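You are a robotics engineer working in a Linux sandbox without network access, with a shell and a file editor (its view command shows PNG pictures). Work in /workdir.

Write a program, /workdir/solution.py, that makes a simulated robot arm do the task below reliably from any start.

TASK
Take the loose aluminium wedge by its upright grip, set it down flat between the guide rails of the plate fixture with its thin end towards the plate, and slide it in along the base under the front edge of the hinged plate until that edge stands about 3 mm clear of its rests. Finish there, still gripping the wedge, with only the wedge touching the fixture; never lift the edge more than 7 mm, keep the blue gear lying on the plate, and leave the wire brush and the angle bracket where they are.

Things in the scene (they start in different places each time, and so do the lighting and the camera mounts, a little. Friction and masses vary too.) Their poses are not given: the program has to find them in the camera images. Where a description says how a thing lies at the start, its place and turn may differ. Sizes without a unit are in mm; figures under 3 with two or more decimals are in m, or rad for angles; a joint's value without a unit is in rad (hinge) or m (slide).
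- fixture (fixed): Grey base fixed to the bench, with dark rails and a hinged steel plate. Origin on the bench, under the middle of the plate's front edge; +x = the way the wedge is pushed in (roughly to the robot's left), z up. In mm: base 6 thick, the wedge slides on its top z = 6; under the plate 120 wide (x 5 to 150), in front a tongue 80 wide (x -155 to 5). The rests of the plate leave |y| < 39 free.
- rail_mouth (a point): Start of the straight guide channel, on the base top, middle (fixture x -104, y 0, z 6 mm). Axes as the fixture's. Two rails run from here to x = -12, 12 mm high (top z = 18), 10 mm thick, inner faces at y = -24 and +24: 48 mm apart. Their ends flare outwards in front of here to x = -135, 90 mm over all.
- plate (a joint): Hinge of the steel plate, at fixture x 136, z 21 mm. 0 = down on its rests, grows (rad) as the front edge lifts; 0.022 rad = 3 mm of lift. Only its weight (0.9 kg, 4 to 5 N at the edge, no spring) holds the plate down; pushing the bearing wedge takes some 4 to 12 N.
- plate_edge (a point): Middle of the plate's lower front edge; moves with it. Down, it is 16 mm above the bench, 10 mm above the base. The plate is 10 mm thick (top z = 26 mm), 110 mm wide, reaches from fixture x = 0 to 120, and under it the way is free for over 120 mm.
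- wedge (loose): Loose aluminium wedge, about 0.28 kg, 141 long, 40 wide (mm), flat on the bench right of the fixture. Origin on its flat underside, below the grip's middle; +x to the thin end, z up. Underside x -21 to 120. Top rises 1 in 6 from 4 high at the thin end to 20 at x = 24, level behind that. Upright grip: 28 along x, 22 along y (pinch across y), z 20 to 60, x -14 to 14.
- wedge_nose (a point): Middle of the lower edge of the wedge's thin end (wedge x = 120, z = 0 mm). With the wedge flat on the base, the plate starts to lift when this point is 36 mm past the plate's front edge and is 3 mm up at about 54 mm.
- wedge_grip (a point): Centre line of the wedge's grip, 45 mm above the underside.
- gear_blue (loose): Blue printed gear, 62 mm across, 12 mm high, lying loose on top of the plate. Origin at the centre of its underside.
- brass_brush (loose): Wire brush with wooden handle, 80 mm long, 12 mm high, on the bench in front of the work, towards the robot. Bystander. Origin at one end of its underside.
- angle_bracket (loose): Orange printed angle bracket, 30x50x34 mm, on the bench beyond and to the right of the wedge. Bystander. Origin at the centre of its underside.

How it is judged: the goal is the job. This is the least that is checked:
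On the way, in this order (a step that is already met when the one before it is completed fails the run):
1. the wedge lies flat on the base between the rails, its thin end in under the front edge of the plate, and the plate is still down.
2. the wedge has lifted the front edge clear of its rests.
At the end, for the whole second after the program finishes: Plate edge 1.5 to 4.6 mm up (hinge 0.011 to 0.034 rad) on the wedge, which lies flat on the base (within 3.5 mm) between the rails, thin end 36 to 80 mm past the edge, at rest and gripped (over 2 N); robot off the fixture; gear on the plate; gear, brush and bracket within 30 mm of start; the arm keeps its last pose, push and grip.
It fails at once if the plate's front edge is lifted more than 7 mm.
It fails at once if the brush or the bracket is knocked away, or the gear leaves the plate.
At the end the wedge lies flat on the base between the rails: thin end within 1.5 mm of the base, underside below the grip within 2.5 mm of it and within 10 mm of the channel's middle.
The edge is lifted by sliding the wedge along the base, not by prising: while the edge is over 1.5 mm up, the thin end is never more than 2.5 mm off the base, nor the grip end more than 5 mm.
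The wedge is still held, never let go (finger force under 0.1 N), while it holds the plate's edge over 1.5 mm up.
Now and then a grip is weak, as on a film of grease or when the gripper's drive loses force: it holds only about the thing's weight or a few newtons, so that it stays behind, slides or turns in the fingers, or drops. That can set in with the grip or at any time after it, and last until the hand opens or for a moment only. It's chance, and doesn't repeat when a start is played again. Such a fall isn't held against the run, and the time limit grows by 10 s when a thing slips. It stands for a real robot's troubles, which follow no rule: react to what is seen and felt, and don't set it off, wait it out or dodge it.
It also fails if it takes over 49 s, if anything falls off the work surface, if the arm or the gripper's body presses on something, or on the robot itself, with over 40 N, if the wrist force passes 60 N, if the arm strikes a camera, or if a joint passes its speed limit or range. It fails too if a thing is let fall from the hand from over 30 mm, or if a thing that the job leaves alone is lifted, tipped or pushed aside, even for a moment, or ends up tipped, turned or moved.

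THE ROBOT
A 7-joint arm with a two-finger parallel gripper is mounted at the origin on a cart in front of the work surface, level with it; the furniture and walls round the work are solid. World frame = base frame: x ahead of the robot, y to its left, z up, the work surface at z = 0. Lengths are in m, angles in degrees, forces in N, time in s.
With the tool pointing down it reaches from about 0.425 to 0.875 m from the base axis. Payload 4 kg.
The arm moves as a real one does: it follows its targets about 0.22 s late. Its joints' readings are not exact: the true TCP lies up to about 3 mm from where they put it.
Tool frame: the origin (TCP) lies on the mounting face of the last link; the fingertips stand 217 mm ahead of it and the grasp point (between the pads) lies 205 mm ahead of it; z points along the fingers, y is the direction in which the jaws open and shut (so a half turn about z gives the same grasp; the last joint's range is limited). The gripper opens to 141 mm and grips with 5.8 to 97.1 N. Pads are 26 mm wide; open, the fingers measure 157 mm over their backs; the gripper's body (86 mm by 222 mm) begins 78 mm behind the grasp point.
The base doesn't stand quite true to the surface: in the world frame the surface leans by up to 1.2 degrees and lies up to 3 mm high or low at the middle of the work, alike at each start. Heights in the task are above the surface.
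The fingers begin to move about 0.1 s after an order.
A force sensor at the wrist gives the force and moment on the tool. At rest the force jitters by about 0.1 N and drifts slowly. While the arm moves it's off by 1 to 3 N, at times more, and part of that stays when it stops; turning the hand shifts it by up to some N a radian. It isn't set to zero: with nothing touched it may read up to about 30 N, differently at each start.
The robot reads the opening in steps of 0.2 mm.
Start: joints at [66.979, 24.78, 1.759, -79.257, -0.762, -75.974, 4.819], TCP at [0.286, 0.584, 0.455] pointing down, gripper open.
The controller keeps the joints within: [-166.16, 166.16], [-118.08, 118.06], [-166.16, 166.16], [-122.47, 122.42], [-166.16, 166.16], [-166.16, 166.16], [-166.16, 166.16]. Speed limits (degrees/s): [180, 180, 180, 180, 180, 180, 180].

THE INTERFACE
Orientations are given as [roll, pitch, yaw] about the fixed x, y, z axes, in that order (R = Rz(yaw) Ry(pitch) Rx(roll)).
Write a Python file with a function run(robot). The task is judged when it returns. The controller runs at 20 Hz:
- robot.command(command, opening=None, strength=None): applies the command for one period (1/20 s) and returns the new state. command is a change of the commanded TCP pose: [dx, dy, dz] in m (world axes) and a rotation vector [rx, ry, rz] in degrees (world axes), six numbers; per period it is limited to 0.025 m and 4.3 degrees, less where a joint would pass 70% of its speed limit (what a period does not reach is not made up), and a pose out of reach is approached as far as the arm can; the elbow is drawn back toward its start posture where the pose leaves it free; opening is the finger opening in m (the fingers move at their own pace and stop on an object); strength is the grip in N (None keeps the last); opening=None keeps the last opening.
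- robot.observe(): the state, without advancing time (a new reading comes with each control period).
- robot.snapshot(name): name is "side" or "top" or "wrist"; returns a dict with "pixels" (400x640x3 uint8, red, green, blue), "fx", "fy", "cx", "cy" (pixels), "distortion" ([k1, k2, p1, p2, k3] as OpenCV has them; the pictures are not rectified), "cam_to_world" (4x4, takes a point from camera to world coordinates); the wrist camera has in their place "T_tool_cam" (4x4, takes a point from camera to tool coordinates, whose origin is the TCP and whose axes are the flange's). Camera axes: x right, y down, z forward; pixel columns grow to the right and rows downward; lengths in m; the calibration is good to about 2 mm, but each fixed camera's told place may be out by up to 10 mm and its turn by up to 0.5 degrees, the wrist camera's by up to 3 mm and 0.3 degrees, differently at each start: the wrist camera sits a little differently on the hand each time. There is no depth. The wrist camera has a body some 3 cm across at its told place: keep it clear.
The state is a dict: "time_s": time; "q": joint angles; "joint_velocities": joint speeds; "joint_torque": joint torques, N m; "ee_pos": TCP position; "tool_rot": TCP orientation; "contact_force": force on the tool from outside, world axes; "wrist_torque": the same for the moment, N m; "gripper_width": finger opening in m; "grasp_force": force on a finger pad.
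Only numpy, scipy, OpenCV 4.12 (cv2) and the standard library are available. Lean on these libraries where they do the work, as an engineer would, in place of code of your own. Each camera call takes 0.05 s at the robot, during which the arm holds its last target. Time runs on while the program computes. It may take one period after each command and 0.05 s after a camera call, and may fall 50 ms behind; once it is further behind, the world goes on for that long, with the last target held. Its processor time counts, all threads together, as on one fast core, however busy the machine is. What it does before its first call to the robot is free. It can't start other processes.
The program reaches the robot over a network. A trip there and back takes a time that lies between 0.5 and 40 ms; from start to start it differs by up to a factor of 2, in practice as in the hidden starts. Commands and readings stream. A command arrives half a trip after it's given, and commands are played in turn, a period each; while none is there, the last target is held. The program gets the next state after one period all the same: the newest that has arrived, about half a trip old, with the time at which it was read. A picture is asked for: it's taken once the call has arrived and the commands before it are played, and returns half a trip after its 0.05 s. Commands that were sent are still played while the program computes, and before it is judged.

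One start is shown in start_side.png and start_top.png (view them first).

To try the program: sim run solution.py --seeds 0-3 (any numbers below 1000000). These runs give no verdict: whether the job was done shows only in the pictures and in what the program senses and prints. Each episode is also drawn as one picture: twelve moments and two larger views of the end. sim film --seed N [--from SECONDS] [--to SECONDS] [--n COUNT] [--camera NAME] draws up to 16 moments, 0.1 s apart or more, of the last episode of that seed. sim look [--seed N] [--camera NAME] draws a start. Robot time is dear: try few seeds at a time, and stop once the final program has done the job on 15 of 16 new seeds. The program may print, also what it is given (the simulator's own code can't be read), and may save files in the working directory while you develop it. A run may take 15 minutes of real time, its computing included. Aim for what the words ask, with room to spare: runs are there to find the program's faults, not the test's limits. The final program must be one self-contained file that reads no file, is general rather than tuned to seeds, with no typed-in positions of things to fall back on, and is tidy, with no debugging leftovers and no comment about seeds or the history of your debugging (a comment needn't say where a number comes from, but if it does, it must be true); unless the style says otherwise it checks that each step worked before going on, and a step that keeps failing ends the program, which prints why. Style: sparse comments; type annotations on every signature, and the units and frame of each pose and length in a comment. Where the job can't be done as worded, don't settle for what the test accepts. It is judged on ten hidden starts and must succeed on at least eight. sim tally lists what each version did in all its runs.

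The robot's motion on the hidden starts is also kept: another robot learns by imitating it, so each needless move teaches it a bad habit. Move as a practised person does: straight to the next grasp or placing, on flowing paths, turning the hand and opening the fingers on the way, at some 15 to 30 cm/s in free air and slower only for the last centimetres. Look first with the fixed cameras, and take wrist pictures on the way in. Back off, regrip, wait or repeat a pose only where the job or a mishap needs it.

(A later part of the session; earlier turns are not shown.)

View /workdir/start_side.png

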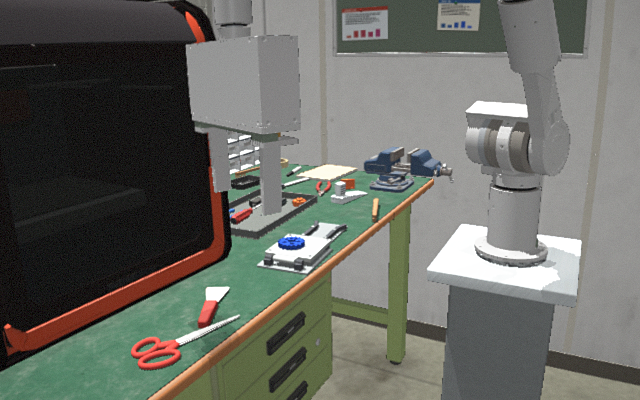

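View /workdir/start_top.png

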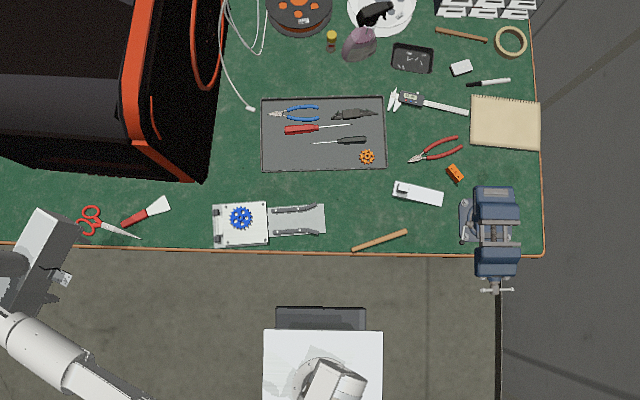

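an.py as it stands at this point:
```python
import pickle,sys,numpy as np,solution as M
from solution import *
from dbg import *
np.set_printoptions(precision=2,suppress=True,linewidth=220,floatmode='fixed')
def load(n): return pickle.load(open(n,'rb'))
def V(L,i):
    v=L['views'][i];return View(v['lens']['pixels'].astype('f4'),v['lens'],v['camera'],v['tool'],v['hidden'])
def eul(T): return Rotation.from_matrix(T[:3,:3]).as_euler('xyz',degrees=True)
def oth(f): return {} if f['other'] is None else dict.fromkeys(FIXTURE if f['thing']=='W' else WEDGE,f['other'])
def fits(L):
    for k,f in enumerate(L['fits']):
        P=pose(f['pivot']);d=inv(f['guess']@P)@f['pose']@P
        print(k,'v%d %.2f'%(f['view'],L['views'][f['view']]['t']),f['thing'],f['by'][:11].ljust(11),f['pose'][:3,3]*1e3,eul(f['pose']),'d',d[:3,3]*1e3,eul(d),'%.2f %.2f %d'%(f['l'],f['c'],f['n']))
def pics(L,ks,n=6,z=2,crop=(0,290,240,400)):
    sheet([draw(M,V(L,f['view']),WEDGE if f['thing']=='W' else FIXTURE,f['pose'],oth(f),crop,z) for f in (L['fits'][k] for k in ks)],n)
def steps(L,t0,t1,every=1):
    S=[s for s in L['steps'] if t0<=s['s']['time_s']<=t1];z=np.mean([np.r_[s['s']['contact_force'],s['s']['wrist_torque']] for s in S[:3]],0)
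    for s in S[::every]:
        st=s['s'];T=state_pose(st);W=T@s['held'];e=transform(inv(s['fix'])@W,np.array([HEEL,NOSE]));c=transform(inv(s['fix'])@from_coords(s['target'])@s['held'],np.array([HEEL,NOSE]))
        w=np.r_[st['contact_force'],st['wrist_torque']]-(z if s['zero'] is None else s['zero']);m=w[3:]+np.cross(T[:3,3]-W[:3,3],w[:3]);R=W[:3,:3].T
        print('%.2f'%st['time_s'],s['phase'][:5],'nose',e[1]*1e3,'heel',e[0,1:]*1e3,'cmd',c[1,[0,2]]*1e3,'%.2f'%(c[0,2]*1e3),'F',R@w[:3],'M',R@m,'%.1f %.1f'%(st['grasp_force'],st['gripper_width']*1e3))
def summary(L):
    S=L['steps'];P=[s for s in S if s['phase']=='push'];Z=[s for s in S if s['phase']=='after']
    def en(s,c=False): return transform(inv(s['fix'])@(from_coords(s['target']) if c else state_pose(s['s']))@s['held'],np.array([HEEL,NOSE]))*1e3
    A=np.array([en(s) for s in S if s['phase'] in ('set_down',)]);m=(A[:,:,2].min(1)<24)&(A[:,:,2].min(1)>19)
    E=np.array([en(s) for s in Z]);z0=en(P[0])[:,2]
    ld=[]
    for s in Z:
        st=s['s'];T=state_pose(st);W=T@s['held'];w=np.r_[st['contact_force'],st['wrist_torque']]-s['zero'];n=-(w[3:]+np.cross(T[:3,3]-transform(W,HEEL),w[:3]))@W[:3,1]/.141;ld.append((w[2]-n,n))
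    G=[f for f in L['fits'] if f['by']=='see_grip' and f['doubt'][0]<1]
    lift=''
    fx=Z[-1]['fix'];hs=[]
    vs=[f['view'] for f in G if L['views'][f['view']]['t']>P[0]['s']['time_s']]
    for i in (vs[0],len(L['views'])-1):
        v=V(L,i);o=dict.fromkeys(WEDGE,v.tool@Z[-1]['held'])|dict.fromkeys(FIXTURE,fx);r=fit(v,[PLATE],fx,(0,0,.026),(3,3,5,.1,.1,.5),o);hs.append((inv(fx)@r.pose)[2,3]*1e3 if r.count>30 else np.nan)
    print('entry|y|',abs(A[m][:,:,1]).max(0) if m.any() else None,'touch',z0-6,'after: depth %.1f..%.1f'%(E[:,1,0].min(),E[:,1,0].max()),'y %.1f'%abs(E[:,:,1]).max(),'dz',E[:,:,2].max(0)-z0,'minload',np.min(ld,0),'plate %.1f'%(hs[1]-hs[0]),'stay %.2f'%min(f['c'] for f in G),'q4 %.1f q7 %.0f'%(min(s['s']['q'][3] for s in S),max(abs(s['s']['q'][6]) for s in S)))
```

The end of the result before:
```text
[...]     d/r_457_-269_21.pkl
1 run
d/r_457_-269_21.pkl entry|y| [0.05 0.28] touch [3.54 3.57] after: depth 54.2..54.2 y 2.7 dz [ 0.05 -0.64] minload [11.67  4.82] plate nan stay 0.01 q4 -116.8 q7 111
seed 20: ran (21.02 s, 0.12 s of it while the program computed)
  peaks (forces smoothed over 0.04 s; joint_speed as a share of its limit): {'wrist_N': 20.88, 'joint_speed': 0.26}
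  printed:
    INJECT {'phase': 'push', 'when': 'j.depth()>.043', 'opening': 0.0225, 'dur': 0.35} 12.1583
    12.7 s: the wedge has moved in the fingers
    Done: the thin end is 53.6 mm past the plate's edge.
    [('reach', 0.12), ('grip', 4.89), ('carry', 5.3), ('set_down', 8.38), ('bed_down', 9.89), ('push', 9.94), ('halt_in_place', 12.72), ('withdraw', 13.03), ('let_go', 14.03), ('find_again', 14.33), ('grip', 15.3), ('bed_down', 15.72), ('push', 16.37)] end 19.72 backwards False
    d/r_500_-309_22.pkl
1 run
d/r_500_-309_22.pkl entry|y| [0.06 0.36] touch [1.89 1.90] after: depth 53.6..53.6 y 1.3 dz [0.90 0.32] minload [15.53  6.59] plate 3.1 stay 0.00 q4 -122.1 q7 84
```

```bash
cd /workdir; python3 - <<'E'
s=open('an.py').read()
a=s.index("    for i in (vs[0],");b=s.index("    print('entry|y|'")
s=s[:a]+'''    def edge(i):
        v=V(L,i);o=dict.fromkeys(WEDGE,v.tool@Z[-1]['held'])|dict.fromkeys(FIXTURE,fx)
        b=fit(v,BASE+RAILS,fx,(-.05,0,0),(2,2,.1,.1,.1,.5),o).pose
        r=fit(v,[PLATE],b,(.136,0,.021),(3,2,.05,.05,3,.5),o)
        return (transform(inv(b)@r.pose,np.array([0,0,.016]))[2]-.016)*1e3 if r.count>30 else np.nan
    early=[i for i in vs if 10<transform(inv(fx)@L['views'][i]['tool']@P[0]['held'],NOSE)[0]*1e3<33]
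    hs=[np.mean([edge(i) for i in early]),edge(len(L['views'])-1)]
    D=np.array([[en(s)[1,0],(s['s']['contact_force']-s['zero'][:3])@s['fix'][:3,0]] for s in P]);base=np.median(D[(D[:,0]>5)&(D[:,0]<28),1]);on=D[(D[:,0]>28)&(D[:,1]<base-1.3),0]
    print('onset %.1f'%(on[0] if len(on) else np.nan),end=' ')
'''+s[b:]
open('an.py','w').write(s)
E
python3 -c "
from an import *
for n in '418_-196_15 511_-115_16 432_-180_17 408_-300_19 399_-159_20 457_-269_21 500_-309_22'.split(): summary(load('d/r_%s.pkl'%n))
L=load('d/r_399_-159_20.pkl');fits(dict(L,fits=[f for f in L['fits'] if f['by']=='see_grip'][:14]));steps(L,8.1,14,4)
L=load('d/r_500_-309_22.pkl');steps(L,12,20,4)"
```

```text
onset 36.2 entry|y| [0.56 0.22] touch [3.45 3.43] after: depth 57.6..57.7 y 0.9 dz [-0.03 -0.40] minload [8.14 3.72] plate 3.6 stay 0.01 q4 -118.1 q7 104
onset 35.5 entry|y| [0.90 1.26] touch [1.30 1.29] after: depth 54.2..54.3 y 1.7 dz [-0.18  1.18] minload [10.12 -0.87] plate 3.1 stay 0.02 q4 -118.0 q7 84
onset 36.3 entry|y| [0.92 0.58] touch [2.44 2.44] after: depth 53.8..55.9 y 1.7 dz [-0.51 -0.92] minload [ 1.72 -2.12] plate 3.3 stay 0.04 q4 -119.5 q7 96
onset 36.2 entry|y| [0.48 1.67] touch [3.64 3.71] after: depth 53.8..54.8 y 1.9 dz [-0.63 -2.04] minload [3.28 9.03] plate nan stay 0.00 q4 -114.3 q7 97
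onset 37.5 entry|y| [0.50 1.50] touch [6.24 6.31] after: depth 53.4..53.5 y 2.2 dz [-0.38 -1.29] minload [11.67  3.21] plate 2.7 stay 0.28 q4 -119.1 q7 105
onset 35.4 entry|y| [0.05 0.28] touch [3.54 3.57] after: depth 54.2..54.2 y 2.7 dz [ 0.05 -0.64] minload [11.67  4.82] plate nan stay 0.01 q4 -116.8 q7 111
onset 35.7 entry|y| [0.06 0.36] touch [1.89 1.90] after: depth 53.6..53.6 y 1.3 dz [0.90 0.32] minload [15.53  6.59] plate 3.4 stay 0.00 q4 -122.1 q7 84
0 v7 5.26 W see_grip    [ 400.30 -163.79    3.77] [-0.44 -0.63 75.49] d [-0.01 -0.01  0.01] [ 0.00  0.02 -0.00] 0.94 0.93 142
1 v8 5.67 W see_grip    [ 403.95 -161.54   50.44] [-0.65 -0.64 75.79] d [-0.03 -0.03  0.00] [-0.00  0.02 -0.00] 0.96 0.95 142
2 v9 6.08 W see_grip    [ 434.26 -114.74   57.92] [-0.93 -0.64 77.25] d [-0.11 -0.17 -0.04] [-0.01  0.06 -0.02] 0.95 0.71 142
3 v10 6.50 W see_grip    [460.58   1.41  57.09] [-0.87 -0.62 80.95] d [-0.10 -0.20 -0.03] [-0.01  0.05 -0.02] 0.90 0.68 142
4 v11 6.92 W see_grip    [450.07  74.78  53.06] [-0.74 -0.64 84.10] d [-0.06 -0.12  0.01] [-0.01  0.03 -0.01] 0.78 0.53 142
5 v11 6.92 W see_grip    [449.96  74.00  56.76] [-0.75  1.34 84.05] d [ 0.72 -0.13  3.69] [-0.01  2.01 -0.04] 0.85 0.76 139
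6 v12 7.38 W see_grip    [447.49  76.80  33.04] [-0.65 -0.06 84.23] d [ 0.01 -0.02  0.01] [ 0.00 -0.00  0.01] 0.65 0.79 140
7 v13 7.44 W see_grip    [447.73  75.81  31.52] [-0.65 -0.23 84.12] d [ 0.00 -0.03  0.01] [-0.00 -0.00 -0.00] 0.62 0.81 140
8 v14 8.70 W see_grip    [448.73  77.92  14.31] [-0.70 -0.65 84.01] d [ 0.04 -0.06 -0.03] [-0.00  0.01 -0.01] 0.64 0.47 141
9 v14 8.70 W see_grip    [448.50  76.83  11.64] [-0.69 -0.11 84.02] d [-0.68  0.08 -2.69] [0.01 0.56 0.01] 0.73 0.88 137
10 v15 9.07 W see_grip    [449.02  79.70  14.29] [-0.75 -0.24 84.08] d [-0.04  0.05 -0.05] [0.00 0.03 0.00] 0.68 0.28 138
11 v15 9.07 W see_grip    [448.93  79.91  12.07] [-0.73  0.16 84.11] d [ 0.45  0.19 -2.28] [0.01 0.43 0.04] 0.68 0.89 136
12 v16 9.43 W see_grip    [450.65  94.23  14.49] [-0.73 -0.34 83.92] d [ 0.14 -0.09 -0.01] [-0.00 -0.01 -0.00] 0.64 0.39 120
13 v16 9.43 W see_grip    [451.01  95.79  17.17] [-0.75 -0.36 83.88] d [ 1.73 -0.31  2.67] [-0.02 -0.03 -0.04] 0.75 0.91 123
8.14 set_d nose [-15.76   0.82  14.71] heel [ 0.23 14.73] cmd [-16.00  11.90] 11.90 F [-0.40  0.13 -0.26] M [-0.05 -0.05 -0.01] 60.0 21.9
8.34 set_d nose [-16.24   0.23  12.69] heel [-0.12 12.66] cmd [-16.00  10.30] 10.30 F [0.04 0.05 2.13] M [ 0.03 -0.03  0.00] 60.0 21.9
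8.54 push nose [-16.19  -0.97  12.22] heel [-0.57 12.13] cmd [-14.37  11.53] 11.90 F [ 0.57  1.39 12.48] M [ 0.19 -0.04 -0.02] 60.0 22.1
8.80 push nose [-17.36  -1.07  12.06] heel [-0.56 12.18] cmd [-7.77 11.50] 12.04 F [-0.64  0.63  9.82] M [ 0.16 -0.08  0.00] 60.0 22.1
9.00 push nose [-14.58  -1.11  11.36] heel [-0.83 12.27] cmd [ 2.13 11.49] 12.06 F [-2.57 -0.30  9.33] M [ 0.22 -0.28  0.02] 60.0 22.1
9.27 push nose [-3.82 -1.40 11.50] heel [-0.68 12.21] cmd [12.13 11.49] 12.06 F [-2.63 -0.43  9.16] M [ 0.21 -0.24  0.01] 60.0 22.1
9.53 push nose [ 9.35 -1.54 11.56] heel [-0.79 12.18] cmd [22.13 11.49] 12.06 F [-2.38 -0.41  9.43] M [ 0.19 -0.19  0.02] 60.0 22.1
9.72 push nose [15.47 -1.57 11.42] heel [-0.86 12.19] cmd [32.13 11.48] 12.07 F [-3.08 -0.47  9.07] M [ 0.21 -0.33  0.01] 60.0 22.1
9.99 push nose [26.24 -1.70 11.52] heel [-0.86 12.16] cmd [42.13 11.47] 12.08 F [-2.66 -0.10  9.34] M [ 0.10 -0.20 -0.00] 60.0 22.1
10.26 push nose [37.55 -1.81 11.44] heel [-0.98 12.17] cmd [50.43 11.47] 12.08 F [-2.56  0.02  8.65] M [ 0.17 -0.05 -0.00] 60.0 22.1
10.46 push nose [38.46 -2.12 10.67] heel [-1.11 12.26] cmd [56.32 11.45] 12.09 F [-5.70  0.29  7.95] M [ 0.14 -0.33  0.03] 60.0 22.1
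10.72 push nose [45.64 -2.31 10.75] heel [-1.47 12.23] cmd [57.59 11.45] 12.09 F [-5.95 -0.05  8.60] M [ 0.09 -0.42 -0.00] 60.0 22.1
10.99 push nose [46.95 -2.26 10.72] heel [-1.43 12.22] cmd [58.86 11.45] 12.09 F [-6.10 -0.19  8.64] M [ 0.14 -0.44  0.03] 60.0 22.1
11.19 push nose [47.11 -2.46 10.64] heel [-1.39 12.26] cmd [61.40 11.45] 12.09 F [-6.38  0.15  7.93] M [ 0.13 -0.50  0.05] 60.0 22.1
11.46 push nose [50.31 -2.53 10.70] heel [-1.52 12.22] cmd [62.00 11.45] 12.09 F [-5.69 -0.10  8.28] M [ 0.13 -0.36  0.02] 60.0 22.1
11.66 push nose [51.14 -2.51 10.66] heel [-1.52 12.22] cmd [64.40 11.45] 12.09 F [-5.62 -0.35  8.41] M [ 0.20 -0.33  0.01] 60.0 22.1
11.86 push nose [53.13 -2.55 10.67] heel [-1.57 12.22] cmd [55.00 11.45] 12.09 F [-5.66 -0.13  8.02] M [ 0.13 -0.35  0.02] 60.0 22.1
12.06 push nose [54.21 -2.21 11.04] heel [-1.60 11.88] cmd [55.00 11.45] 12.19 F [-0.07  3.13 14.96] M [ 0.12 -0.13  0.00] 60.0 21.9
12.32 after nose [53.43 -2.20 11.01] heel [-1.57 11.85] cmd [54.20 11.46] 12.26 F [-0.87  0.92 15.27] M [ 0.16 -0.16  0.00] 60.0 21.9
12.53 after nose [53.44 -2.19 11.02] heel [-1.55 11.85] cmd [54.20 11.46] 12.26 F [-0.83  0.97 15.26] M [ 0.13 -0.16  0.00] 60.0 21.9
12.72 after nose [53.45 -2.18 11.02] heel [-1.55 11.85] cmd [54.20 11.46] 12.26 F [-0.77  1.03 15.26] M [ 0.12 -0.15 -0.00] 60.0 21.9
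12.93 after nose [53.42 -2.16 11.00] heel [-1.53 11.84] cmd [54.20 11.46] 12.26 F [-0.85  1.18 15.36] M [ 0.08 -0.16 -0.00] 60.0 21.9
13.12 after nose [53.44 -2.17 11.01] heel [-1.54 11.84] cmd [54.20 11.46] 12.26 F [-0.84  1.03 15.27] M [ 0.11 -0.16  0.00] 60.0 21.9
12.00 push nose [38.09 -1.90  7.21] heel [-0.13  8.28] cmd [56.55  7.33] 7.42 F [-5.11  0.05  8.29] M [ 0.23 -1.10  0.03] 59.9 21.7
12.26 push nose [45.13 -2.28  7.39] heel [-0.31  8.08] cmd [56.55  7.33] 7.30 F [-4.84 -0.24  8.21] M [ 0.24 -0.94  0.01] 60.0 21.7
12.52 push nose [52.61 -0.48  7.38] heel [-0.30  7.21] cmd [55.00  7.21] 7.22 F [-0.52 -0.75  1.52] M [ 0.01 -0.09 -0.01] 60.0 22.6
12.78 halt_ nose [45.95 -0.65  7.32] heel [-0.18  7.32] cmd [45.94  7.07] 7.12 F [-3.08 -1.50  1.23] M [ 0.06 -0.25 -0.08] 59.9 21.7
12.97 halt_ nose [46.28 -0.08  7.28] heel [-0.14  7.31] cmd [45.94  7.01] 6.97 F [-1.94 -1.62  0.86] M [ 0.04 -0.21 -0.14] 60.0 21.7
13.23 withd nose [46.32  0.34  7.41] heel [-0.20  7.30] cmd [42.75  6.87] 6.82 F [ 0.11 -1.84 -0.02] M [ 0.05 -0.11 -0.14] 60.0 21.7
13.50 withd nose [45.54  1.29  7.54] heel [-0.07  7.41] cmd [39.15  6.64] 6.67 F [ 0.59 -0.83 -1.86] M [ 0.04 -0.01 -0.08] 60.0 21.7
13.77 withd nose [39.48  0.98  7.24] heel [0.08 7.29] cmd [35.55  6.42] 6.53 F [1.12 0.17 1.41] M [ 0.06 -0.19 -0.00] 59.9 21.7
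14.03 withd nose [34.03 -0.03  7.15] heel [-0.56  7.31] cmd [35.40  6.30] 6.48 F [ 1.03 -0.05  6.02] M [ 0.15 -0.21 -0.01] 60.0 21.7
14.23 let_g nose [32.68 -0.17  6.78] heel [-0.07  7.02] cmd [35.40  6.30] 6.48 F [-0.09  0.09  2.77] M [-0.02 -0.11  0.01] 0.0 29.3
14.50 find_ nose [33.65  0.48  6.74] heel [0.47 6.97] cmd [35.19  6.31] 6.48 F [ 0.18 -0.29  2.89] M [ 0.07 -0.06 -0.00] 0.0 47.7
14.70 find_ nose [34.14  0.50  6.76] heel [0.43 6.94] cmd [31.09  6.36] 6.51 F [ 0.08 -0.07  2.84] M [ 0.02 -0.08  0.02] 0.0 48.0
14.90 find_ nose [31.77  0.05  7.02] heel [-0.11  7.11] cmd [24.10  6.67] 6.77 F [0.16 0.14 2.83] M [-0.03 -0.09  0.01] 0.0 48.0
15.10 find_ nose [24.81 -0.53  6.87] heel [0.10 7.02] cmd [21.42  7.34] 7.43 F [0.02 0.20 2.46] M [-0.04 -0.09  0.00] 0.0 48.0
15.30 find_ nose [20.26 -1.58  6.89] heel [-0.17  7.08] cmd [21.39  7.54] 7.63 F [ 0.05 -0.10  2.55] M [ 0.04 -0.08  0.01] 0.0 48.0
15.50 grip nose [18.54 -2.18  6.91] heel [-0.35  7.12] cmd [21.39  7.54] 7.63 F [ 0.07 -0.13  2.72] M [ 0.02 -0.08  0.00] 0.0 40.3
15.77 bed_d nose [33.83 -1.59  8.91] heel [1.04 8.91] cmd [33.55  7.87] 8.21 F [-0.01 -0.18  0.21] M [ 0.04 -0.01  0.01] 60.0 21.7
15.97 bed_d nose [34.24  0.49  8.88] heel [1.38 8.91] cmd [33.55  7.22] 7.69 F [-0.19 -0.23  0.66] M [ 0.03 -0.09 -0.00] 60.0 21.7
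16.17 bed_d nose [33.78  0.69  8.79] heel [0.65 9.00] cmd [33.55  6.63] 7.17 F [ 0.12 -0.23  0.54] M [ 0.09 -0.10  0.02] 60.0 21.7
16.37 bed_d nose [33.65  0.64  8.54] heel [0.20 8.85] cmd [33.55  6.39] 6.63 F [0.09 0.35 5.44] M [ 0.21 -0.35  0.00] 60.0 21.7
16.57 push nose [33.65  0.66  8.43] heel [0.11 8.80] cmd [36.65  6.39] 6.68 F [-0.35  1.50 14.77] M [ 0.28 -0.37 -0.05] 60.0 21.7
16.82 push nose [33.76  0.78  7.99] heel [-0.06  8.85] cmd [43.61  6.39] 6.90 F [-3.36  0.38 16.35] M [ 0.33 -0.75  0.01] 60.0 21.7
17.08 push nose [36.14  0.61  7.41] heel [-0.02  8.95] cmd [50.51  6.39] 6.93 F [-7.14  1.31 14.81] M [ 0.32 -1.33  0.12] 60.0 21.7
17.28 push nose [40.45 -0.37  7.44] heel [-0.59  9.01] cmd [56.35  6.51] 6.91 F [-6.45  0.21 12.88] M [ 0.33 -1.35  0.04] 60.0 21.7
17.54 push nose [46.66 -0.90  7.58] heel [-1.15  8.99] cmd [57.57  6.57] 6.89 F [-5.52 -0.29 12.32] M [ 0.35 -1.11  0.02] 60.0 21.7
17.80 push nose [47.87 -0.90  7.57] heel [-1.11  8.98] cmd [59.40  6.57] 6.88 F [-5.73 -0.23 12.35] M [ 0.35 -1.10  0.02] 60.0 21.7
18.00 push nose [49.41 -0.93  7.60] heel [-1.13  8.98] cmd [61.80  6.57] 6.88 F [-5.84 -0.42 12.40] M [ 0.40 -1.11  0.00] 60.0 21.7
18.20 push nose [51.71 -1.00  7.64] heel [-1.17  8.98] cmd [64.20  6.57] 6.88 F [-5.89 -0.16 12.54] M [ 0.33 -1.11  0.01] 60.0 21.7
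18.40 push nose [53.42 -1.00  7.72] heel [-1.23  8.96] cmd [55.00  6.58] 6.87 F [-4.32 -0.14 13.08] M [ 0.35 -1.00 -0.01] 60.0 21.7
18.66 after nose [53.60 -0.94  8.14] heel [-1.25  8.76] cmd [55.00  6.58] 6.89 F [-1.86  1.14 23.58] M [ 0.54 -0.56 -0.09] 60.1 21.7
18.86 after nose [53.60 -0.94  8.19] heel [-1.28  8.76] cmd [55.00  6.58] 6.89 F [-1.18  1.09 23.71] M [ 0.53 -0.48 -0.13] 60.1 21.7
19.06 after nose [53.60 -0.89  8.19] heel [-1.26  8.75] cmd [55.00  6.58] 6.89 F [-1.09  0.96 23.48] M [ 0.55 -0.47 -0.13] 60.1 21.7
19.26 after nose [53.60 -0.90  8.20] heel [-1.27  8.76] cmd [55.00  6.58] 6.89 F [-1.15  0.96 23.64] M [ 0.55 -0.48 -0.13] 60.1 21.7
19.46 after nose [53.63 -0.91  8.21] heel [-1.29  8.77] cmd [55.00  6.58] 6.89 F [-1.11  0.90 23.66] M [ 0.55 -0.47 -0.14] 60.1 21.7
19.66 after nose [53.61 -0.90  8.20] heel [-1.27  8.76] cmd [55.00  6.58] 6.89 F [-1.12  1.01 23.57] M [ 0.54 -0.47 -0.13] 60.1 21.7
```

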